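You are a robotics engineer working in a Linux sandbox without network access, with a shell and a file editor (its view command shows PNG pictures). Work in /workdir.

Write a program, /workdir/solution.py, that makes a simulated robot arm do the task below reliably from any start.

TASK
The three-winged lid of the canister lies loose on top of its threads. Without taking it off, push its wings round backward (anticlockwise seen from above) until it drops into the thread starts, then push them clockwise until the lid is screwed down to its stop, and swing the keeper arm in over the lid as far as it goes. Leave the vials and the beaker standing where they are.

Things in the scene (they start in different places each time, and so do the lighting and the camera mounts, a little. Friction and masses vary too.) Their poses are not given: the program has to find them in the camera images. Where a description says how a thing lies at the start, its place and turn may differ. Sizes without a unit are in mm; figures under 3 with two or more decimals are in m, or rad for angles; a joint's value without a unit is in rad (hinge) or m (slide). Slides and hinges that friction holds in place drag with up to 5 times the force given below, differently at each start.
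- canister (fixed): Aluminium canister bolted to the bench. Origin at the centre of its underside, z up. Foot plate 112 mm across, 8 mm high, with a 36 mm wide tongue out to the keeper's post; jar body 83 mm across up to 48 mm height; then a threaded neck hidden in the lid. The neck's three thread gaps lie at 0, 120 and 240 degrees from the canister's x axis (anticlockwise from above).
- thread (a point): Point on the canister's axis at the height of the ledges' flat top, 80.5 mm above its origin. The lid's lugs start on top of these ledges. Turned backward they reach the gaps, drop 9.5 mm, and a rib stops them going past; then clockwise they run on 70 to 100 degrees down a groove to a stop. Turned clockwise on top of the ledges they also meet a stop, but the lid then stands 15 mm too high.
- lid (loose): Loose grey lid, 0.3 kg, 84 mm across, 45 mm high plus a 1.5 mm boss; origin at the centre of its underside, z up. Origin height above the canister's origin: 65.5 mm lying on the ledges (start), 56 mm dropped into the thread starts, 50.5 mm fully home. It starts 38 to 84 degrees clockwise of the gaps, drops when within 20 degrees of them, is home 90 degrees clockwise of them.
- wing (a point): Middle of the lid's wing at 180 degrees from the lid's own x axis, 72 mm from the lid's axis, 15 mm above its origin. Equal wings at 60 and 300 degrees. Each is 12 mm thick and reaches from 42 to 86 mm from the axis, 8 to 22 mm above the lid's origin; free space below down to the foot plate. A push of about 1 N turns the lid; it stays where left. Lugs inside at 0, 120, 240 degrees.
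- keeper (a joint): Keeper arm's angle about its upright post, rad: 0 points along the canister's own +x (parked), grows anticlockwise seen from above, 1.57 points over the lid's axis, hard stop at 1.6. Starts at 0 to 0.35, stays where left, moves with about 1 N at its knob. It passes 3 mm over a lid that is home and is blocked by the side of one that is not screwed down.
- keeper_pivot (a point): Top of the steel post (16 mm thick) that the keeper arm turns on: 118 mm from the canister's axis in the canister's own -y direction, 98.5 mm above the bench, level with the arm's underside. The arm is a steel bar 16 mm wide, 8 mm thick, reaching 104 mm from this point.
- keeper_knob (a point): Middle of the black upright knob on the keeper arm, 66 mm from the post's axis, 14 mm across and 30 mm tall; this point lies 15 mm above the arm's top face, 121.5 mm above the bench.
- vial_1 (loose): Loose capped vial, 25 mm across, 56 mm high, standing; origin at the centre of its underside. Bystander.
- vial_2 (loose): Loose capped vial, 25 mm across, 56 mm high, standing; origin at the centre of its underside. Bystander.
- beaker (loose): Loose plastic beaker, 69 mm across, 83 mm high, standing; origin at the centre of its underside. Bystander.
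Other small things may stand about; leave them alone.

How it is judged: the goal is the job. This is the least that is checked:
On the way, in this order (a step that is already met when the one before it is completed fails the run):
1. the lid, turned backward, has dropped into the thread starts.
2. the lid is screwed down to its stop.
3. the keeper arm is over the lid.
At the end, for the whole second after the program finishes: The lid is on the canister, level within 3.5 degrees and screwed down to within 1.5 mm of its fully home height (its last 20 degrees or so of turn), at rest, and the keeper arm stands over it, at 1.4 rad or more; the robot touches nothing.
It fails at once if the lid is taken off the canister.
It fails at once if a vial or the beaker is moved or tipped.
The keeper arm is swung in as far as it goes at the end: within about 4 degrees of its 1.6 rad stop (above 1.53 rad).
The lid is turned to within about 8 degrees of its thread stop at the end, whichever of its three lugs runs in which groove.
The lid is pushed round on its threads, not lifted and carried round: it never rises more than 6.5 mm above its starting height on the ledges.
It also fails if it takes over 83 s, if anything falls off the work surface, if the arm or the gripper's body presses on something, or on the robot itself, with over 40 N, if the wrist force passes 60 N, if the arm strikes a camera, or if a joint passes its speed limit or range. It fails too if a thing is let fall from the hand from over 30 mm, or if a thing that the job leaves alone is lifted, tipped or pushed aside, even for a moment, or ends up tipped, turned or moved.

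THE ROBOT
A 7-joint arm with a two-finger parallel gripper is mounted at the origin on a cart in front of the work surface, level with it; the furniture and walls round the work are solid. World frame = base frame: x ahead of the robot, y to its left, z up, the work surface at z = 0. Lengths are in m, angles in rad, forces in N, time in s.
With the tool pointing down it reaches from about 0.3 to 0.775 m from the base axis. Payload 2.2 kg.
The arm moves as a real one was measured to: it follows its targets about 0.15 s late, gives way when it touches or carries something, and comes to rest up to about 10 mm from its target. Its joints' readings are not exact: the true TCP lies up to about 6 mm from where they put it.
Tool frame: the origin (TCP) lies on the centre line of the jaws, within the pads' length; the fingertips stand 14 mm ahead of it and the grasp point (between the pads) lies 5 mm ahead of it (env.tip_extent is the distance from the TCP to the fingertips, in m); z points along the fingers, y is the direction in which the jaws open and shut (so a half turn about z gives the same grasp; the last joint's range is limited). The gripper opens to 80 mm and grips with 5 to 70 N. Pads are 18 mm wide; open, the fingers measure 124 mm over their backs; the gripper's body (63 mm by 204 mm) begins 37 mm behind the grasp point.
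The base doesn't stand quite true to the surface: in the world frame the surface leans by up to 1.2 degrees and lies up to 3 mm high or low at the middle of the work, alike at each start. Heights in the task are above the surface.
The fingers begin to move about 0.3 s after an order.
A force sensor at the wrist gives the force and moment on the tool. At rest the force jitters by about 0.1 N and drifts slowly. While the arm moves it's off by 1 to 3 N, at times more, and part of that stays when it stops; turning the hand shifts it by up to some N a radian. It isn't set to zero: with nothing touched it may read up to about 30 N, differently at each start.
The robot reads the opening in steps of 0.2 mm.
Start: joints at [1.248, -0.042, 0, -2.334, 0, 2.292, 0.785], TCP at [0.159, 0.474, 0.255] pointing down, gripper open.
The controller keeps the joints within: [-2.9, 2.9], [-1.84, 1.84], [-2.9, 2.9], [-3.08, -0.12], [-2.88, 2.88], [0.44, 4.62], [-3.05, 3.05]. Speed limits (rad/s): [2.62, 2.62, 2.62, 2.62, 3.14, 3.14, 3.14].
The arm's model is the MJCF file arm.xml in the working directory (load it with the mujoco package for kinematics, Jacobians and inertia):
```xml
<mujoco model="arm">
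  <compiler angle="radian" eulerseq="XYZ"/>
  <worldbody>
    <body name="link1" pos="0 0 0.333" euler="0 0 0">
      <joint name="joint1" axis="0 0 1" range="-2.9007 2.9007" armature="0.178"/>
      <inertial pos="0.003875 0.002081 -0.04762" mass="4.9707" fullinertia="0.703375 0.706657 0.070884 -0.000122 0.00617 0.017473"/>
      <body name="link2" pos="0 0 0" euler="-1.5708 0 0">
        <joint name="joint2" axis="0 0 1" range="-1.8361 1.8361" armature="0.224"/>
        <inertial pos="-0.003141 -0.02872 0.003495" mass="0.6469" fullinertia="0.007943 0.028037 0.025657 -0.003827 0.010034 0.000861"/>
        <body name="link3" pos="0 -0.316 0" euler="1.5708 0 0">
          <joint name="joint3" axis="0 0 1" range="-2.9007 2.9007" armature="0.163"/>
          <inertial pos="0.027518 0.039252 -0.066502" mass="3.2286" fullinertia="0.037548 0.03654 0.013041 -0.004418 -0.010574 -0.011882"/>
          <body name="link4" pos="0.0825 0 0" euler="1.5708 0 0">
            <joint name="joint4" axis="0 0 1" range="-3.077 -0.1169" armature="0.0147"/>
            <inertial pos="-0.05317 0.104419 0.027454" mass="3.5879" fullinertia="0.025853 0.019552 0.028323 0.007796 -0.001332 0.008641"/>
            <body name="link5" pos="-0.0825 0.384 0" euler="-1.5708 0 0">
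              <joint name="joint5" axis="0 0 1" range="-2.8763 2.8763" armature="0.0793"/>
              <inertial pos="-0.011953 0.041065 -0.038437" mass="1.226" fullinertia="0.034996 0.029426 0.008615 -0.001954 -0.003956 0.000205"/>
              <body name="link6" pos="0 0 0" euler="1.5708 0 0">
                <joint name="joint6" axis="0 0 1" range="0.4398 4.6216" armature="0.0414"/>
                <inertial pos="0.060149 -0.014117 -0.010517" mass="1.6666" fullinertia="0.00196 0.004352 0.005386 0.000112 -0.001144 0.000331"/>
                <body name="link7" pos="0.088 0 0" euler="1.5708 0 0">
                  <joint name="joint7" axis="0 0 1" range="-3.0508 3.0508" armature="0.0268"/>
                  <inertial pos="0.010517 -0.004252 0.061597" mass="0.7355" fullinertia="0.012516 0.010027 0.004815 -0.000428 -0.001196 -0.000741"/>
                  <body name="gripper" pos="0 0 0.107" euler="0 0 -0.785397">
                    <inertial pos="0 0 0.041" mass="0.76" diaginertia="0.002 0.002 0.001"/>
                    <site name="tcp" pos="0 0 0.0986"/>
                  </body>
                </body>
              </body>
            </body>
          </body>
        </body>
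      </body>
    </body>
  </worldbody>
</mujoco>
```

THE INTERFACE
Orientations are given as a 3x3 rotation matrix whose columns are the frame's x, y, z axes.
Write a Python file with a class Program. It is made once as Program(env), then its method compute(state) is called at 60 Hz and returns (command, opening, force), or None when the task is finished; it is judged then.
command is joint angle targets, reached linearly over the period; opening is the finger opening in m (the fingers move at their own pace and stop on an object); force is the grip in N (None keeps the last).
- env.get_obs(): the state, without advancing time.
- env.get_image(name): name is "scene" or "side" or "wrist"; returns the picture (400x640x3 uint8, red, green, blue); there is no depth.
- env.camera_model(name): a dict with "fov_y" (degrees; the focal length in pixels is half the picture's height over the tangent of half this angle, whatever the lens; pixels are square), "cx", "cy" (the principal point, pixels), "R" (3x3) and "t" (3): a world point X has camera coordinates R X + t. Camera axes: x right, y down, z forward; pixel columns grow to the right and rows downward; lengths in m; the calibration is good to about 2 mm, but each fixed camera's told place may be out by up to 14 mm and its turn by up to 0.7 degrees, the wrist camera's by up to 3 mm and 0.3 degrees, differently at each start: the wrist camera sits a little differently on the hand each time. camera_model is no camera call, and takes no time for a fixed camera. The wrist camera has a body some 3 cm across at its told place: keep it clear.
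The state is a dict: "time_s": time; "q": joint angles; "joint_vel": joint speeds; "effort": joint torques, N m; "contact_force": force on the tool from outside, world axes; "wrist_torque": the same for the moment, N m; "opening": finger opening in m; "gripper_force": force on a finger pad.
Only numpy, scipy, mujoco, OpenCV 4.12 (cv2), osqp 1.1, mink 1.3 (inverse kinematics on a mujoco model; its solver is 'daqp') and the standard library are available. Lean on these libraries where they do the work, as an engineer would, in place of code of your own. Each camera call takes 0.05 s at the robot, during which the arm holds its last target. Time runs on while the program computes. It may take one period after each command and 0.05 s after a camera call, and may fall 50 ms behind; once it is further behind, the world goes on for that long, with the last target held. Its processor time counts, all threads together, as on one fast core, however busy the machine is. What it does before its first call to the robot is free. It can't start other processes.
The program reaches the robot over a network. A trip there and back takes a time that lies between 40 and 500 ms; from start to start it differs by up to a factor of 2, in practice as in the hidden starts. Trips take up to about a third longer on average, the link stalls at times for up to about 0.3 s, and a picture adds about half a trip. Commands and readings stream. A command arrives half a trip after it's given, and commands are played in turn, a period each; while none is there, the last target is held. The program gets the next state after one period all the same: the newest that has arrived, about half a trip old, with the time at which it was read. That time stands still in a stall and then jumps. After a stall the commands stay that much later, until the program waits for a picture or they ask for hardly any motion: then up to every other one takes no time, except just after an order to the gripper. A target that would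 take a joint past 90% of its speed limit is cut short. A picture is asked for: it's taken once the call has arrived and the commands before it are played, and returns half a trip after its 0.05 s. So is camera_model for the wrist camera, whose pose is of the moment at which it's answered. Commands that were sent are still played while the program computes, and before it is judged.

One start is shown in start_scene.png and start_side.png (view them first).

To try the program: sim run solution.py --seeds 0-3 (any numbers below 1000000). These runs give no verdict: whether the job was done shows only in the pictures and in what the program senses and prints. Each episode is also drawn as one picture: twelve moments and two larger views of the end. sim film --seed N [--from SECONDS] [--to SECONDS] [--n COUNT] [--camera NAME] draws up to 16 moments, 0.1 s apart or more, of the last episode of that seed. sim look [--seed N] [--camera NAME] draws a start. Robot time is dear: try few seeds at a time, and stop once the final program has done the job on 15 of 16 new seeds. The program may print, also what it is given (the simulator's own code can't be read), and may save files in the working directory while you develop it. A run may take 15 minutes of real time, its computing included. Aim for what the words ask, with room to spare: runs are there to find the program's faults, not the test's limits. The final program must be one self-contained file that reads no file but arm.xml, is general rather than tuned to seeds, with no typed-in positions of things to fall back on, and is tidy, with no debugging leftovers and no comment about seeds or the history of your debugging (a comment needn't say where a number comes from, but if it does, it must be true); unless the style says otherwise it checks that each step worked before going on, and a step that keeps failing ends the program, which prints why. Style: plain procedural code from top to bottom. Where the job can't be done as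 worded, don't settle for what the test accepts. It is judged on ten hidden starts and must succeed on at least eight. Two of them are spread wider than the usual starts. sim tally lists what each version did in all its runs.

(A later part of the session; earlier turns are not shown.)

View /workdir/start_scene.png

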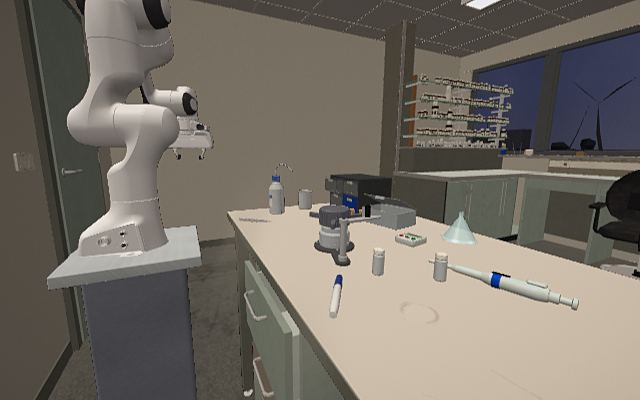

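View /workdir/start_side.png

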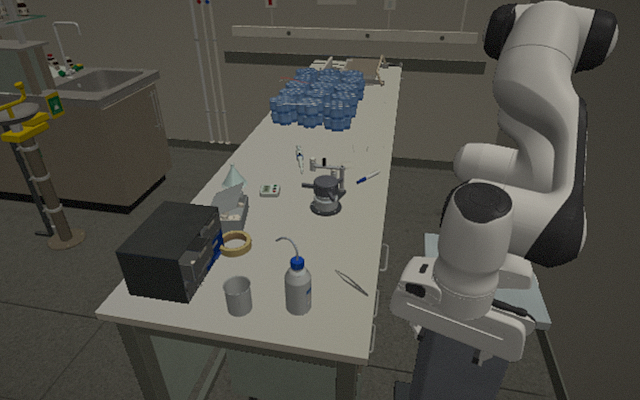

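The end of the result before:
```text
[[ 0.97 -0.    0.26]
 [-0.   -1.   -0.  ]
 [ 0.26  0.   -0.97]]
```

```bash
cd /workdir; sim run dev/logged.py --seeds 0; python -c "import matplotlib; print(matplotlib.__version__)"
```

```text
seed 0: ran (44.17 s, 0.27 s of it while the program computed)
  peaks (forces smoothed over 0.04 s; joint_speed as a share of its limit): {'wrist_N': 14.93, 'joint_speed': 0.56}
  printed:
      t=3.1 x=516.5 y=-47.6 z=6.8 yaw=-28.4 lid=-50.2 height=65.5 keeper=11.2 [0.74, 0.79, 0.75]
      t=4.6 x=515.8 y=-43.1 z=4.2 yaw=-28.1 lid=-50.0 height=65.5 keeper=10.6 [0.92, 0.86, 0.8]
    Found the canister: lid at -50.0 deg and 65.5 mm, keeper at 0.184 rad
    touch 0.003023897739663814 seen 0.0042333992278147875
      t=19.7 x=515.2 y=-44.1 z=4.2 yaw=-27.9 lid=-4.8 height=56.8 keeper=11.3 [0.91, 0.88, 0.76]
    Turned backward: lid at -4.8 deg and 56.8 mm, keeper at 0.198 rad
      t=31.6 x=516.7 y=-43.5 z=4.2 yaw=-28.4 lid=-88.3 height=51.0 keeper=11.2 [0.92, 0.85, 0.75]
    Turned clockwise: lid at -88.3 deg and 51.0 mm, keeper at 0.195 rad
      t=42.7 x=516.4 y=-43.8 z=4.2 yaw=-28.3 lid=-88.7 height=52.3 keeper=91.7 [0.88, 0.84, 0.89]
    Swung the keeper: lid at -88.7 deg and 52.3 mm, keeper at 1.601 rad
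    Done.
    log 0
seed 0 drawn, picture: /workdir/pics/film_3_0.png
1 run
Traceback (most recent call last):
  File "<string>", line 1, in <module>
    import matplotlib; print(matplotlib.__version__)
    ^^^^^^^^^^^^^^^^^
ModuleNotFoundError: No module named 'matplotlib'
```

View /workdir/pics/film_3_0.png

```bash
cd /workdir; cat > dev/tr.py <<'E'
import pickle,sys,numpy as np
L=pickle.load(open(f'data/run_{sys.argv[1]}.pkl','rb')); T=L['ticks']; P=L['poses'][1][1]
t0,t1,st=float(sys.argv[2]),float(sys.argv[3]),int(sys.argv[4])
c=np.array([P['x'],P['y']]); post=c+.118*np.array([np.sin(P['yaw']),-np.cos(P['yaw'])])
F0=np.array(T[0][5])
for k in T[::st]:
    if not t0<=k[0]<=t1: continue
    o=post if 'keeper' in k[7] else c
    def pol(p): d=p[:2]-o; return np.hypot(*d)*1e3,((np.degrees(np.arctan2(d[1],d[0])-P['yaw']))+60)%360-60,p[2]*1e3
    a=np.radians(pol(k[6])[1])+P['yaw']; F=np.array(k[5])-F0
    print('%5.2f ref %5.1f %6.1f %5.1f  meas %5.1f %6.1f %5.1f'%(k[0],*pol(k[3]),*pol(k[6])),'trim',(k[4]*1e3).round(1),'F rtz %.1f %.1f %.1f'%(F[0]*np.cos(a)+F[1]*np.sin(a),-F[0]*np.sin(a)+F[1]*np.cos(a),F[2]),k[7])
E
python dev/tr.py 0 5 45 14
```

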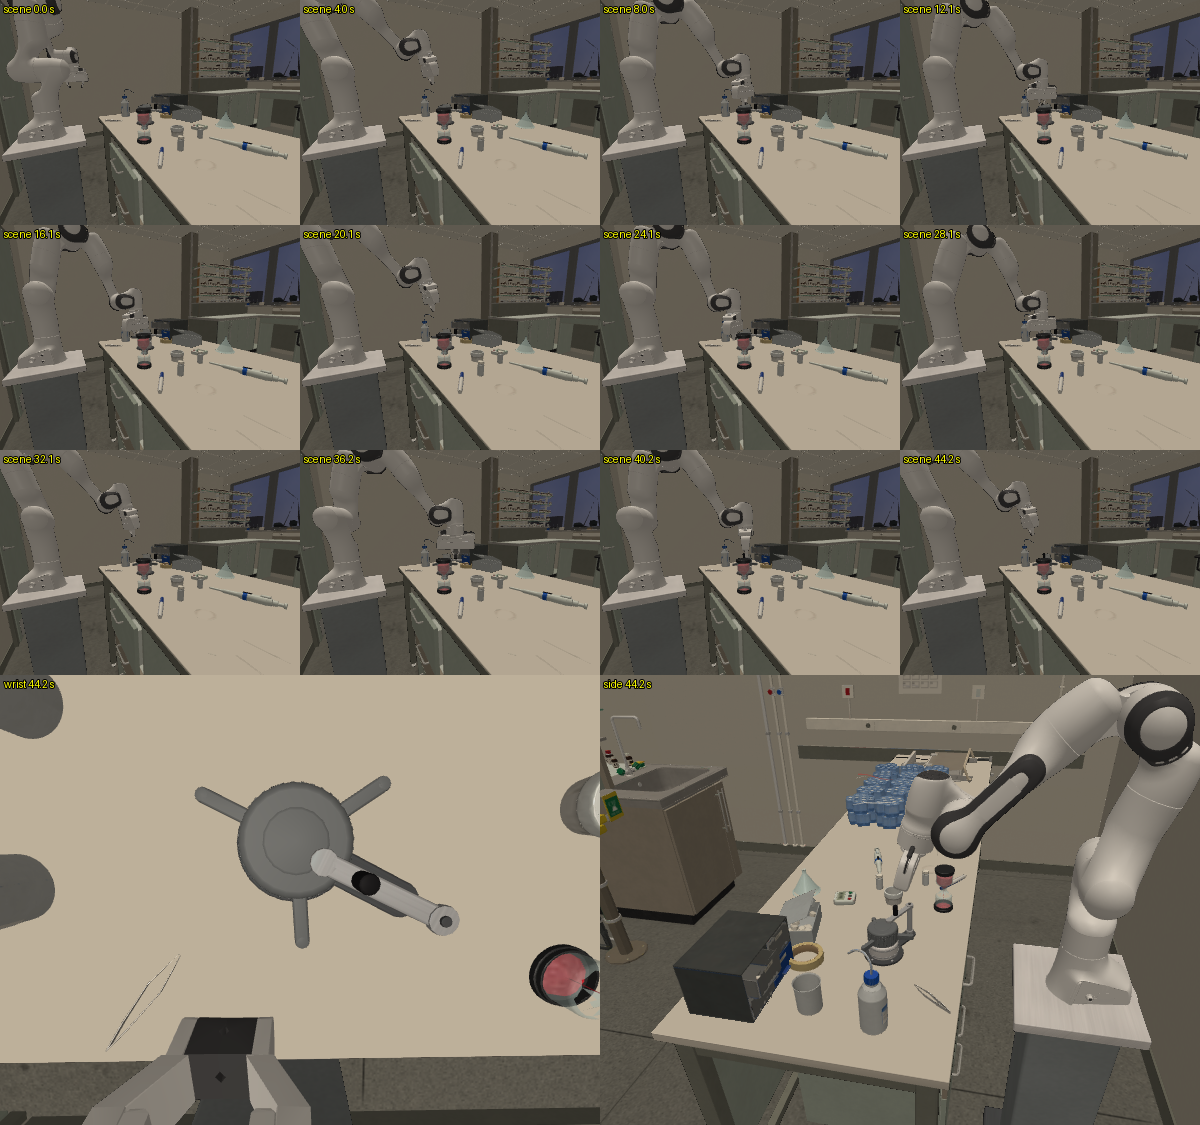

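```text
 5.11 ref  38.9  188.4 200.8  meas  61.9  189.8 234.5 trim [-0.1 -0.3  1.3] F rtz 0.2 0.6 0.5 touch_lid/glide
 5.33 ref  18.6  188.4 163.0  meas  55.0  189.9 214.2 trim [ 0.3 -0.4  1.5] F rtz -0.1 0.5 0.5 touch_lid/glide
 5.57 ref   3.6  188.4 134.9  meas  31.7  188.9 175.4 trim [ 0.7 -0.5  1.7] F rtz -0.4 1.1 0.7 touch_lid/glide
 5.80 ref   0.0   28.1 128.2  meas   9.9  198.7 139.7 trim [ 1.1 -0.5  2. ] F rtz -1.2 0.9 -0.3 touch_lid/settle
 6.04 ref   0.0   28.1 128.2  meas   1.8  295.7 126.9 trim [ 1.5 -0.1  2.2] F rtz 0.8 0.7 -0.3 touch_lid/settle
 6.28 ref   0.0   28.1 128.2  meas   2.1  -31.2 128.1 trim [1.4 0.3 2.3] F rtz 0.9 -0.3 -0.1 touch_lid/settle
 6.50 ref   0.0   28.1 128.2  meas   1.9  -31.2 128.1 trim [1.1 0.7 2.4] F rtz 0.8 -0.2 -0.0 touch_lid/hold
 6.74 ref   0.0   28.1 127.1  meas   1.5  -24.8 128.1 trim [1.  0.9 2.4] F rtz 0.7 -0.3 0.0 touch_lid/lower_until_touch
 6.96 ref   0.0   28.1 124.7  meas   1.4  -21.9 128.0 trim [1.  0.9 2.4] F rtz 0.7 -0.4 -0.1 touch_lid/lower_until_touch
 7.21 ref   0.0   28.1 122.4  meas   1.3  -26.0 127.8 trim [1.  0.9 2.4] F rtz 0.7 -0.4 0.1 touch_lid/lower_until_touch
 7.44 ref   0.0   28.1 120.1  meas   1.0  290.8 125.6 trim [1.  0.9 2.4] F rtz 0.8 0.3 -0.1 touch_lid/lower_until_touch
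 7.67 ref   0.0   28.1 117.7  meas   1.4  249.6 123.3 trim [1.  0.9 2.4] F rtz 0.3 0.8 -0.0 touch_lid/lower_until_touch
 7.91 ref   0.0   28.1 115.4  meas   2.1  232.7 121.2 trim [1.  0.9 2.4] F rtz -0.0 0.8 0.2 touch_lid/lower_until_touch
 8.13 ref   0.0   28.1 113.1  meas   2.9  224.4 119.1 trim [1.  0.9 2.4] F rtz -0.1 1.0 -0.1 touch_lid/lower_until_touch
 8.37 ref   0.0   28.1 110.7  meas   3.7  219.5 116.9 trim [1.  0.9 2.4] F rtz 0.1 1.3 0.1 touch_lid/lower_until_touch
 8.60 ref   0.0   28.1 108.4  meas   4.4  217.0 115.1 trim [1.  0.9 2.4] F rtz 0.4 0.9 1.7 touch_lid/lower_until_touch
 8.83 ref   0.0   28.1 106.1  meas   4.4  216.9 115.0 trim [1.  0.9 2.4] F rtz 0.5 0.8 3.2 touch_lid/lower_until_touch
 9.07 ref   0.0   28.1 118.7  meas   4.4  216.7 114.9 trim [1.3 0.9 2.3] F rtz 0.5 0.8 5.0 touch_lid/glide
 9.31 ref   0.0   28.1 135.9  meas   2.3  229.8 116.6 trim [1.6 1.  2.3] F rtz 0.6 1.1 -0.5 touch_lid/glide
 9.53 ref  12.5  102.2 140.2  meas   5.8   14.0 129.1 trim [1.4 1.1 2.3] F rtz 1.0 -0.8 0.0 turn_lid/push_round/glide
 9.78 ref  48.6  102.2 151.8  meas   6.1   48.8 135.2 trim [1.1 1.1 2.3] F rtz -0.7 -1.9 -0.3 turn_lid/push_round/glide
10.00 ref  68.0  102.2 158.0  meas  35.0   95.8 142.7 trim [0.7 1.1 2.6] F rtz -0.3 -0.3 -0.7 turn_lid/push_round/glide
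10.24 ref  68.0  102.2 158.0  meas  69.9  100.4 154.9 trim [-0.   1.   3.5] F rtz 0.6 0.8 0.8 turn_lid/push_round/settle
10.47 ref  68.0  102.2 158.0  meas  70.0  100.4 155.7 trim [-0.7  0.4  4. ] F rtz -0.8 -0.4 -0.1 turn_lid/push_round/settle
10.71 ref  68.0  102.2 158.0  meas  69.2  100.4 155.6 trim [-1.3  0.3  4.6] F rtz -1.0 -0.2 -0.0 turn_lid/push_round/settle
10.93 ref  68.0  102.2 158.0  meas  69.1  100.4 155.8 trim [-1.9  0.2  5.2] F rtz -1.1 -0.3 -0.1 turn_lid/push_round/settle
11.17 ref  68.0  102.2 156.0  meas  69.0  100.6 156.6 trim [-2.2  0.1  5.4] F rtz -1.1 0.0 -0.1 turn_lid/push_round/glide
11.40 ref  68.0  102.2 140.9  meas  68.9  100.7 157.0 trim [-2.3  0.1  5.4] F rtz -1.2 -0.0 -0.0 turn_lid/push_round/glide
11.63 ref  68.0  102.2 116.5  meas  67.3  104.5 152.5 trim [-2.3  0.1  5.4] F rtz -1.4 -0.1 1.1 turn_lid/push_round/glide
11.88 ref  68.0  102.2  92.1  meas  66.1  109.2 132.0 trim [-1.9  0.1  5.4] F rtz -1.6 0.3 0.2 turn_lid/push_round/glide
12.10 ref  68.0  102.2  77.1  meas  66.1  109.4 104.9 trim [-1.3  0.1  5.4] F rtz -1.1 -0.1 -0.4 turn_lid/push_round/glide
12.34 ref  68.0  102.2  75.0  meas  66.3  109.4  85.3 trim [-0.1  0.1  5.4] F rtz -0.7 -0.2 -0.0 turn_lid/push_round/settle
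12.57 ref  68.0  102.2  75.0  meas  66.5  108.4  80.9 trim [1.7 0.1 5.4] F rtz -0.7 -0.0 -0.2 turn_lid/push_round/settle
12.80 ref  68.0  102.2  75.0  meas  67.0  106.3  82.4 trim [3.1 0.1 5.2] F rtz -0.8 -0.1 0.1 turn_lid/push_round/settle
13.03 ref  68.0  102.2  75.0  meas  67.3  105.1  82.4 trim [4.  0.  3.6] F rtz -1.1 -0.2 0.1 turn_lid/push_round/settle
13.27 ref  68.0  102.2  75.0  meas  67.4  104.4  81.2 trim [4.7 0.  2. ] F rtz -1.1 0.1 0.0 turn_lid/push_round/settle
13.51 ref  68.0  102.2  75.0  meas  67.6  103.9  79.3 trim [ 5.3 -0.   0.8] F rtz -0.9 0.1 0.1 turn_lid/push_round/settle
13.73 ref  68.0  102.3  75.0  meas  67.7  103.5  78.1 trim [ 5.7 -0.  -0. ] F rtz -1.0 -0.2 0.1 turn_lid/push_round
13.97 ref  68.0  105.0  75.0  meas  67.8  103.1  77.2 trim [ 5.8  0.  -0.6] F rtz -1.1 0.2 0.4 turn_lid/push_round
14.20 ref  68.0  111.6  75.0  meas  67.7  103.3  76.4 trim [ 5.8  0.1 -1. ] F rtz -0.9 -0.1 0.1 turn_lid/push_round
14.43 ref  68.0  118.5  75.0  meas  67.0  106.0  74.0 trim [ 5.8  0.2 -1.1] F rtz -1.1 -0.3 -0.3 turn_lid/push_round
14.67 ref  68.0  125.3  75.0  meas  67.2  110.5  69.8 trim [ 5.9  0.4 -0.3] F rtz -0.8 -0.8 1.2 turn_lid/push_round
14.90 ref  68.0  132.2  75.0  meas  67.0  115.6  68.5 trim [5.9 0.6 1.2] F rtz -1.1 -0.5 0.7 turn_lid/push_round
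15.13 ref  68.0  139.1  75.0  meas  66.8  122.7  70.2 trim [5.9 0.9 2.5] F rtz -0.9 -0.0 0.2 turn_lid/push_round
15.37 ref  68.0  146.0  75.0  meas  67.6  129.8  71.0 trim [5.8 1.1 3.5] F rtz -1.2 -0.5 -0.0 turn_lid/push_round
15.60 ref  68.0  152.9  75.0  meas  67.7  136.7  71.9 trim [5.8 1.1 4.3] F rtz -1.3 -0.2 0.1 turn_lid/push_round
15.84 ref  68.0  159.1  75.0  meas  66.8  144.1  72.8 trim [5.8 1.3 5. ] F rtz -0.8 -0.5 -0.2 turn_lid/push_round
16.07 ref  68.0  159.4  75.0  meas  66.0  150.4  73.5 trim [5.8 1.3 5. ] F rtz -1.2 -0.4 -0.2 turn_lid/push_round/hold
16.31 ref  68.0  159.4  75.0  meas  66.0  153.3  74.4 trim [5.8 1.3 5. ] F rtz -1.0 0.2 -0.1 turn_lid/push_round/hold
16.54 ref  67.1  153.8  75.0  meas  66.0  153.4  74.5 trim [5.6 1.3 5. ] F rtz -0.7 0.0 -0.2 turn_lid/push_round/glide
16.76 ref  67.7  139.8  75.0  meas  65.9  153.2  74.6 trim [5.6 1.4 5.1] F rtz -0.5 0.4 -0.1 turn_lid/push_round/glide
17.01 ref  68.0  138.3  82.6  meas  64.3  143.0  81.0 trim [5.5 1.5 5. ] F rtz -1.7 0.4 0.5 turn_lid/push_round/glide
17.23 ref  68.0  138.3 121.3  meas  67.0  136.2  83.5 trim [5.5 1.7 4.9] F rtz -1.2 0.8 -0.0 turn_lid/push_round/glide
17.47 ref  68.0  138.3 155.0  meas  65.0  128.6 102.2 trim [5.  1.7 4.9] F rtz -1.3 -0.4 -1.6 turn_lid/push_round/glide
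17.70 ref  67.5  139.2 159.9  meas  64.3  127.4 149.4 trim [4.5 1.7 4.9] F rtz -1.0 0.7 1.1 inspect/look/glide
17.93 ref  64.4  144.8 171.3  meas  64.9  131.4 162.8 trim [3.9 1.7 4.7] F rtz -0.9 -0.1 0.1 inspect/look/glide
18.17 ref  61.0  155.1 190.2  meas  65.3  134.1 164.0 trim [3.4 1.7 4.5] F rtz -1.2 -0.1 -1.0 inspect/look/glide
18.40 ref  59.7  167.8 211.6  meas  62.4  141.6 182.2 trim [2.9 1.5 4.3] F rtz -0.5 -0.4 0.1 inspect/look/glide
18.63 ref  60.9  178.5 229.7  meas  57.2  155.5 204.6 trim [2.5 1.4 4. ] F rtz -0.2 -0.0 -0.2 inspect/look/glide
18.88 ref  62.5  184.2 239.7  meas  55.7  171.1 224.9 trim [2.1 1.3 3.8] F rtz -0.2 -0.4 -0.0 inspect/look/glide
19.10 ref  62.6  184.7 240.7  meas  58.6  179.8 237.5 trim [1.9 1.3 3.7] F rtz -0.5 0.5 0.4 inspect/look/hold
19.33 ref  62.6  184.7 240.7  meas  60.9  182.0 240.7 trim [1.9 1.3 3.7] F rtz -0.3 0.4 -0.2 inspect/look/hold
19.77 ref  62.7  184.9 240.0  meas  61.1  182.0 240.4 trim [1.9 1.3 3.7] F rtz -0.7 -0.1 0.2 turn_lid/push_round/glide
20.00 ref  63.4  189.8 220.1  meas  61.2  182.1 240.2 trim [1.7 1.2 3.7] F rtz -0.8 -0.2 0.4 turn_lid/push_round/glide
20.23 ref  65.7  197.9 185.6  meas  65.6  186.0 230.6 trim [1.7 1.  3.8] F rtz 0.1 0.6 0.6 turn_lid/push_round/glide
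20.47 ref  68.2  203.4 160.8  meas  71.5  193.1 196.6 trim [2.  0.8 3.8] F rtz 0.2 0.7 0.1 turn_lid/push_round/glide
20.70 ref  68.5  204.0 158.0  meas  70.4  200.6 166.6 trim [2.6 0.3 3.8] F rtz -1.0 0.8 -1.0 turn_lid/push_round/settle
20.93 ref  68.5  204.0 155.7  meas  66.7  203.0 158.7 trim [2.7 0.1 3.8] F rtz -0.5 0.7 -0.5 turn_lid/push_round/glide
21.17 ref  68.5  204.0 141.3  meas  66.1  203.0 159.4 trim [2.5 0.1 3.9] F rtz -0.4 0.7 0.4 turn_lid/push_round/glide
21.40 ref  68.5  204.0 118.0  meas  69.5  203.1 150.9 trim [2.5 0.  3.9] F rtz -0.6 0.2 0.4 turn_lid/push_round/glide
21.64 ref  68.5  204.0  92.7  meas  71.8  203.0 128.3 trim [ 2.7 -0.1  3.9] F rtz -0.5 0.1 0.2 turn_lid/push_round/glide
21.88 ref  68.5  204.0  73.1  meas  72.0  203.0 101.4 trim [ 2.9 -0.2  3.9] F rtz -0.5 1.0 0.1 turn_lid/push_round/glide
22.11 ref  68.5  204.0  65.1  meas  72.9  203.0  80.0 trim [ 3.2 -0.3  3.9] F rtz -0.5 0.9 -0.1 turn_lid/push_round/glide
22.32 ref  68.5  204.0  65.0  meas  72.0  203.0  70.3 trim [ 4.1 -0.6  3.9] F rtz -0.5 0.6 -0.3 turn_lid/push_round/settle
22.57 ref  68.5  204.0  65.0  meas  69.8  203.2  70.2 trim [ 4.6 -0.9  3.9] F rtz -0.3 0.6 0.2 turn_lid/push_round/settle
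22.81 ref  68.5  204.0  65.0  meas  69.3  203.4  70.4 trim [ 4.8 -1.1  3.4] F rtz -0.3 0.7 -0.0 turn_lid/push_round/settle
23.02 ref  68.5  204.0  65.0  meas  69.2  203.5  70.5 trim [ 4.9 -1.3  2.1] F rtz -0.4 0.7 0.1 turn_lid/push_round/settle
23.27 ref  68.5  204.0  65.0  meas  69.5  203.6  69.5 trim [ 5.1 -1.4  0.9] F rtz -0.2 0.6 -0.0 turn_lid/push_round/settle
23.51 ref  68.5  204.0  65.0  meas  69.3  203.7  68.2 trim [ 5.3 -1.5  0. ] F rtz -0.3 0.5 0.2 turn_lid/push_round/settle
23.73 ref  68.5  203.3  65.0  meas  69.0  203.8  67.3 trim [ 5.5 -1.5 -0.6] F rtz -0.3 0.9 0.2 turn_lid/push_round
23.98 ref  68.4  198.6  65.0  meas  68.8  203.8  66.6 trim [ 5.6 -1.5 -1. ] F rtz -0.3 0.9 -0.1 turn_lid/push_round
24.06 ref  68.3  191.7  65.0  meas  68.8  203.8  66.4 trim [ 5.7 -1.6 -1.4] F rtz -0.3 0.7 -0.3 turn_lid/push_round
24.43 ref  68.1  184.9  65.0  meas  68.3  200.4  66.0 trim [ 5.7 -1.5 -1.6] F rtz -0.5 0.8 0.3 turn_lid/push_round
24.67 ref  68.0  178.0  65.0  meas  67.7  196.4  66.0 trim [ 5.6 -1.5 -1.9] F rtz 0.0 0.8 0.1 turn_lid/push_round
24.90 ref  67.9  171.1  65.0  meas  67.1  188.8  65.9 trim [ 5.4 -1.5 -2.1] F rtz -0.3 1.1 0.3 turn_lid/push_round
25.13 ref  67.7  164.2  65.0  meas  66.4  182.0  65.6 trim [ 5.1 -1.3 -2.3] F rtz -0.6 1.2 -0.0 turn_lid/push_round
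25.37 ref  67.6  157.3  65.0  meas  65.7  174.8  65.2 trim [ 4.7 -1.1 -2.3] F rtz -0.6 1.1 0.4 turn_lid/push_round
25.60 ref  67.5  150.4  65.0  meas  65.1  167.6  64.9 trim [ 4.3 -0.7 -2.3] F rtz -1.2 1.1 -0.2 turn_lid/push_round
25.83 ref  67.4  143.4  65.0  meas  64.7  160.1  64.7 trim [ 3.8 -0.3 -2.3] F rtz -1.0 0.8 0.2 turn_lid/push_round
26.07 ref  67.3  136.5  65.0  meas  64.4  152.7  64.6 trim [ 3.4  0.3 -2.2] F rtz -1.0 1.2 0.4 turn_lid/push_round
26.30 ref  67.2  129.5  65.0  meas  64.5  145.1  64.4 trim [ 3.   0.9 -2.1] F rtz -0.9 0.6 -0.3 turn_lid/push_round
26.53 ref  67.1  122.6  65.0  meas  64.9  138.0  64.5 trim [ 2.8  1.5 -1.9] F rtz -0.8 0.5 -0.3 turn_lid/push_round
26.77 ref  67.0  115.6  65.0  meas  65.5  130.7  64.7 trim [ 2.7  1.9 -1.8] F rtz -1.1 0.9 -0.2 turn_lid/push_round
26.92 ref  67.0  109.3  65.0  meas  65.8  126.5  64.8 trim [ 2.6  2.3 -1.8] F rtz -0.7 0.6 -0.1 turn_lid/push_round
27.23 ref  67.0  106.4  65.0  meas  66.2  117.1  65.0 trim [ 2.6  2.5 -1.7] F rtz -0.9 0.4 -0.3 turn_lid/push_round
27.47 ref  66.9  104.0  65.0  meas  67.0  110.9  64.9 trim [ 2.6  2.6 -1.7] F rtz -1.0 2.5 1.5 turn_lid/push_round
27.71 ref  66.9  101.6  65.0  meas  67.3  110.4  64.4 trim [ 2.6  2.6 -1.6] F rtz -0.2 4.4 1.5 turn_lid/push_round
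27.93 ref  66.9   99.2  65.0  meas  67.5  110.1  64.4 trim [ 3.2  2.4 -1.4] F rtz -0.2 6.0 1.4 turn_lid/push_round
28.16 ref  66.5  100.2  65.0  meas  67.7  109.8  64.0 trim [ 3.9  2.2 -1.3] F rtz 0.5 7.4 1.6 turn_lid/push_round/glide
28.41 ref  66.2  114.8  65.0  meas  67.8  109.4  63.9 trim [ 4.1  2.  -1.2] F rtz 0.8 9.9 2.1 turn_lid/push_round/glide
28.42 ref  67.1  119.4  66.8  meas  67.8  109.4  63.9 trim [ 4.1  1.9 -1.2] F rtz 1.0 10.3 2.3 turn_lid/push_round/glide
28.87 ref  67.1  119.4  97.2  meas  67.6  111.5  62.3 trim [ 4.1  1.7 -1. ] F rtz -0.7 0.8 1.2 turn_lid/push_round/glide
29.10 ref  67.1  119.4 140.2  meas  67.3  115.6  59.3 trim [ 4.   1.7 -0.7] F rtz -1.0 -0.1 -0.4 turn_lid/push_round/glide
29.33 ref  67.1  119.4 158.0  meas  68.5  108.6  81.3 trim [ 3.7  1.6 -0.6] F rtz -0.7 -0.5 -0.3 inspect/look/glide
29.57 ref  64.9  122.1 162.5  meas  68.8  106.6 130.9 trim [ 3.1  1.6 -0.6] F rtz -1.0 -0.2 0.8 inspect/look/glide
29.81 ref  59.7  130.7 174.9  meas  67.6  111.5 157.1 trim [ 2.5  1.6 -0.6] F rtz -0.5 0.1 1.1 inspect/look/glide
30.03 ref  55.1  145.2 192.5  meas  67.0  115.3 154.6 trim [ 2.1  1.6 -0.5] F rtz -1.3 -0.3 -0.5 inspect/look/glide
30.15 ref  54.6  162.4 211.6  meas  66.5  117.1 157.9 trim [ 1.8  1.6 -0.4] F rtz -1.1 0.0 -0.2 inspect/look/glide
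30.50 ref  58.1  176.4 228.1  meas  57.1  134.4 184.1 trim [ 1.6  1.5 -0.4] F rtz -0.7 -0.3 -0.2 inspect/look/glide
30.73 ref  61.8  184.1 238.5  meas  52.9  152.3 203.4 trim [ 1.5  1.5 -0.5] F rtz 0.1 0.4 0.4 inspect/look/glide
30.98 ref  62.8  185.7 240.7  meas  53.8  170.9 221.5 trim [ 1.4  1.5 -0.6] F rtz -0.4 0.4 0.8 inspect/look/hold
31.21 ref  62.8  185.7 240.7  meas  58.8  180.5 233.0 trim [ 1.4  1.5 -0.6] F rtz -0.6 0.2 0.6 inspect/look/hold
31.65 ref  62.8  185.7 240.7  meas  61.7  182.9 235.9 trim [ 1.4  1.5 -0.6] F rtz -0.7 0.1 0.3 inspect/look/hold
31.82 ref 123.8  118.7 238.7  meas 130.4  118.2 235.9 trim [ 1.3  1.4 -0.3] F rtz -0.3 -0.6 0.4 swing_keeper/push_round/glide
32.11 ref 110.3  116.6 232.3  meas 129.9  118.2 235.9 trim [1.1 1.2 0. ] F rtz -0.2 -0.5 0.2 swing_keeper/push_round/glide
32.34 ref  89.5  112.2 222.1  meas 125.5  118.3 235.9 trim [1.  1.1 0.3] F rtz -0.3 -0.7 -0.1 swing_keeper/push_round/glide
32.58 ref  64.7  102.7 209.3  meas 112.4  119.1 232.2 trim [1.1 1.  0.4] F rtz -0.1 -0.0 0.8 swing_keeper/push_round/glide
32.81 ref  42.2   80.4 195.4  meas  91.0  116.5 222.8 trim [1.5 1.1 0.5] F rtz -0.5 -0.4 0.7 swing_keeper/push_round/glide
33.04 ref  34.6   37.0 182.0  meas  65.3  106.7 209.8 trim [1.8 1.2 0.5] F rtz -0.5 -0.5 -0.1 swing_keeper/push_round/glide
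33.27 ref  45.4    3.9 170.5  meas  41.9   84.2 195.3 trim [2.  1.2 0.6] F rtz 0.7 -1.5 0.7 swing_keeper/push_round/glide
33.51 ref  58.6   -9.4 162.3  meas  32.7   37.6 182.3 trim [2.1 1.2 0.6] F rtz -0.5 -0.6 0.4 swing_keeper/push_round/glide
33.75 ref  65.8  -13.8 158.3  meas  44.6    1.0 170.2 trim [2.3 1.3 0.6] F rtz 1.0 -1.1 -0.6 swing_keeper/push_round/glide
33.98 ref  66.4  -14.1 158.0  meas  57.9  -10.3 162.2 trim [2.5 1.4 0.6] F rtz 0.7 -1.3 0.2 swing_keeper/push_round/settle
34.21 ref  66.4  -14.1 156.6  meas  65.0  -13.2 158.1 trim [2.6 1.4 0.7] F rtz 0.5 -1.1 -0.1 swing_keeper/push_round/glide
34.43 ref  66.4  -14.1 135.0  meas  65.8  -12.9 157.8 trim [2.6 1.3 0.7] F rtz 0.4 -0.8 0.5 swing_keeper/push_round/glide
34.67 ref  66.4  -14.1 119.5  meas  61.4  -14.5 143.2 trim [2.7 1.2 0.7] F rtz 0.0 -0.9 0.7 swing_keeper/push_round/glide
34.91 ref  66.4  -14.1 119.5  meas  60.2  -14.9 119.7 trim [3.9 0.4 0.7] F rtz -0.1 -0.9 -0.8 swing_keeper/push_round/settle
35.14 ref  66.4  -14.1 119.5  meas  64.1  -13.4 119.8 trim [ 4.6 -0.3  0.9] F rtz 0.8 -0.9 0.1 swing_keeper/push_round/settle
35.37 ref  66.4  -14.1 119.5  meas  65.0  -13.1 120.5 trim [ 4.7 -0.7  0.9] F rtz 0.3 -0.9 0.2 swing_keeper/push_round/settle
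35.62 ref  66.4  -12.8 119.5  meas  65.3  -13.3 120.7 trim [ 4.8 -1.   0.6] F rtz 0.3 -1.1 0.1 swing_keeper/push_round
35.84 ref  66.4   -7.1 119.5  meas  65.6  -13.4 120.9 trim [ 5.  -1.2  0.4] F rtz 0.1 -1.0 0.0 swing_keeper/push_round
36.08 ref  66.4   -0.0 119.5  meas  66.1  -10.3 121.6 trim [ 5.1 -1.3 -0.1] F rtz 0.3 -1.1 0.3 swing_keeper/push_round
36.31 ref  66.4    7.0 119.5  meas  65.7   -1.5 120.9 trim [ 5.2 -1.3 -0.5] F rtz 0.4 -3.8 0.7 swing_keeper/push_round
36.54 ref  66.4   14.1 119.5  meas  66.2    2.6 120.9 trim [ 5.2 -1.4 -0.8] F rtz 0.9 -3.6 0.6 swing_keeper/push_round
36.77 ref  66.4   21.1 119.5  meas  66.3   10.0 120.9 trim [ 5.3 -1.4 -1.1] F rtz -0.3 -2.9 1.6 swing_keeper/push_round
37.02 ref  66.4   28.1 119.5  meas  66.6   17.0 120.9 trim [ 5.3 -1.4 -1.5] F rtz -0.9 -3.4 1.8 swing_keeper/push_round
37.25 ref  66.4   35.2 119.5  meas  67.6   23.4 120.4 trim [ 5.2 -1.4 -1.7] F rtz -1.7 -3.8 1.7 swing_keeper/push_round
37.48 ref  66.4   42.2 119.5  meas  68.5   30.0 119.5 trim [ 4.8 -1.4 -1.8] F rtz -1.5 -3.8 1.6 swing_keeper/push_round
37.70 ref  66.4   49.3 119.5  meas  69.3   35.9 118.3 trim [ 4.2 -1.4 -1.7] F rtz -0.4 -3.7 2.3 swing_keeper/push_round
37.95 ref  66.3   56.3 119.5  meas  70.0   42.6 116.1 trim [ 3.4 -1.6 -1.1] F rtz 0.1 -3.5 2.8 swing_keeper/push_round
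38.18 ref  66.3   63.4 119.5  meas  70.4   48.7 114.9 trim [ 2.6 -1.9 -0.1] F rtz 0.4 -3.3 2.1 swing_keeper/push_round
38.41 ref  66.3   70.5 119.5  meas  70.4   55.4 115.1 trim [ 1.7 -2.3  1. ] F rtz 1.8 -3.4 0.5 swing_keeper/push_round
38.64 ref  66.2   77.0 119.5  meas  69.9   62.4 115.3 trim [ 0.9 -2.7  2. ] F rtz 2.6 -2.4 -0.4 swing_keeper/push_round
38.88 ref  66.2   80.1 119.5  meas  67.4   69.1 116.0 trim [ 0.5 -3.1  2.9] F rtz 1.7 -2.5 -0.3 swing_keeper/push_round
39.10 ref  66.2   82.5 119.5  meas  65.6   73.4 116.9 trim [ 0.4 -3.1  3.6] F rtz 1.7 -2.3 -0.8 swing_keeper/push_round
39.34 ref  66.2   84.9 119.5  meas  65.0   75.9 117.4 trim [ 0.6 -2.9  4.1] F rtz 1.6 -2.5 -1.0 swing_keeper/push_round
39.58 ref  66.1   87.4 119.5  meas  65.0   78.2 117.6 trim [ 0.6 -2.5  4.6] F rtz 1.3 -4.7 -3.7 swing_keeper/push_round
39.82 ref  66.1   89.8 119.5  meas  65.4   78.3 117.6 trim [ 0.1 -1.8  5.1] F rtz 1.6 -6.4 -3.0 swing_keeper/push_round
40.05 ref  66.1   92.2 119.5  meas  65.9   78.2 117.7 trim [-0.9 -0.9  5.5] F rtz 2.3 -9.3 -4.6 swing_keeper/push_round
40.28 ref  65.7   91.2 119.5  meas  66.3   78.5 117.9 trim [-1.9 -0.1  5.8] F rtz 3.5 -12.2 -4.6 swing_keeper/push_round/glide
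40.51 ref  65.4   76.5 119.5  meas  66.5   78.5 118.0 trim [-2.3  0.   5.9] F rtz 2.7 -12.9 -6.3 swing_keeper/push_round/glide
40.74 ref  66.2   71.8 121.3  meas  65.5   77.4 118.4 trim [-2.3  0.   6. ] F rtz -0.4 -0.6 -0.0 swing_keeper/push_round/glide
40.97 ref  66.2   71.8 145.9  meas  66.1   72.9 122.1 trim [-2.3 -0.   5.9] F rtz -0.4 -0.9 -0.2 swing_keeper/push_round/glide
41.21 ref  58.5  290.4 158.4  meas  58.9  293.7 137.5 trim [-2.4 -0.   6. ] F rtz 0.8 0.4 -0.3 inspect/look/glide
41.44 ref  43.5  272.2 177.2  meas  59.0  293.3 162.1 trim [-2.6  0.   5.9] F rtz 0.7 0.6 0.6 inspect/look/glide
41.67 ref  39.9  214.0 212.2  meas  48.7  284.4 168.8 trim [-2.8  0.1  5.7] F rtz 2.0 1.1 -1.3 inspect/look/glide
41.91 ref  58.9  186.6 237.8  meas  28.0  227.3 204.0 trim [-3.2 -0.2  5.7] F rtz -0.3 1.2 0.7 inspect/look/glide
42.14 ref  61.6  184.7 240.7  meas  54.2  187.9 237.8 trim [-3.4 -0.3  5.6] F rtz -0.1 -0.0 0.7 inspect/look/hold
42.38 ref  61.6  184.7 240.7  meas  66.0  187.1 245.0 trim [-3.4 -0.3  5.6] F rtz -0.5 0.2 0.5 inspect/look/hold
```

```bash
cd /workdir; cat > dev/fr.py <<'E'
import pickle,sys,numpy as np
from scipy.ndimage import gaussian_filter1d as gf
L=pickle.load(open(f'data/run_{sys.argv[1]}.pkl','rb')); T=L['ticks']
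t=np.array([k[0] for k in T]); q=np.array([k[1] for k in T]); c=np.array([k[2] for k in T]); F=np.array([k[5] for k in T]); F=np.linalg.norm(F-F[0],axis=1)
ok=(F<2.5)&(t>5)
for j in range(7):
    best=[]
    v=np.gradient(gf(q[:,j],2))*60
    for d in range(5,40):
        e=np.roll(c[:,j],d)-q[:,j]; A=np.c_[np.tanh(v/.005),v,np.ones(len(v))]; m=ok&(abs(v)>.01)
        x=np.linalg.lstsq(A[m],e[m],rcond=None)[0]; best.append((np.std(e[m]-A[m]@x),d,x))
    s,d,x=min(best,key=lambda b:b[0]); print(j,d,'res mrad %.1f'%(s*1e3),'fric %.1f lag %.3f off %.1f'%(x[0]*1e3,x[1],x[2]*1e3),m.sum())
    e=np.roll(c[:,j],18)-q[:,j]
    bins=[-2,-.3,-.1,-.05,-.02,-.005,.005,.02,.05,.1,.3,2]
    print('    ',[ '%.1f'%(np.median(e[m])*1e3) if (m:=ok&(v>a)&(v<=b)).sum()>5 else '-' for a,b in zip(bins,bins[1:])])
print(q.min(0).round(2),q.max(0).round(2))
E
python dev/fr.py 0; sim film --seed 0 --from 12 --to 30 --n 12 --camera side
```

```text
0 18 res mrad 8.9 fric 9.4 lag 0.058 off -0.8 657
     ['-', '-29.6', '-12.4', '-4.8', '-4.7', '-3.4', '9.4', '13.8', '20.4', '7.4', '8.0']
1 20 res mrad 23.2 fric 19.8 lag 0.025 off -9.2 1269
     ['-42.2', '-26.1', '-26.8', '-20.3', '-19.3', '-2.0', '13.1', '13.8', '24.2', '9.2', '23.1']
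2 25 res mrad 5.4 fric -0.3 lag 0.050 off -3.4 146
     ['-', '-', '-', '-4.5', '-0.7', '1.8', '-2.2', '-1.1', '-0.2', '-', '-']
3 20 res mrad 18.8 fric 13.3 lag 0.092 off -4.2 1160
     ['-54.4', '-33.3', '-25.9', '-17.0', '-20.6', '6.3', '8.6', '9.0', '23.7', '42.6', '40.3']
4 18 res mrad 14.0 fric 19.2 lag 0.118 off -1.2 295
     ['-', '-32.5', '-25.0', '-26.3', '-22.8', '14.5', '16.5', '17.8', '25.1', '34.2', '-']
5 18 res mrad 15.5 fric 29.0 lag 0.057 off 1.6 874
     ['-37.2', '-34.5', '-32.7', '-27.3', '-23.7', '16.1', '27.8', '32.9', '37.0', '39.8', '27.3']
6 18 res mrad 71.2 fric 21.8 lag 0.104 off -5.5 1108
     ['-75.0', '-36.3', '-32.3', '-28.1', '-26.2', '6.3', '7.8', '9.5', '15.0', '67.6', '83.6']
[-0.35 -0.53 -0.03 -2.66 -0.08  2.24  0.74] [ 1.25  0.4   0.01 -2.22  0.    2.77  2.61]
picture: /workdir/pics/part_0_0.png
```

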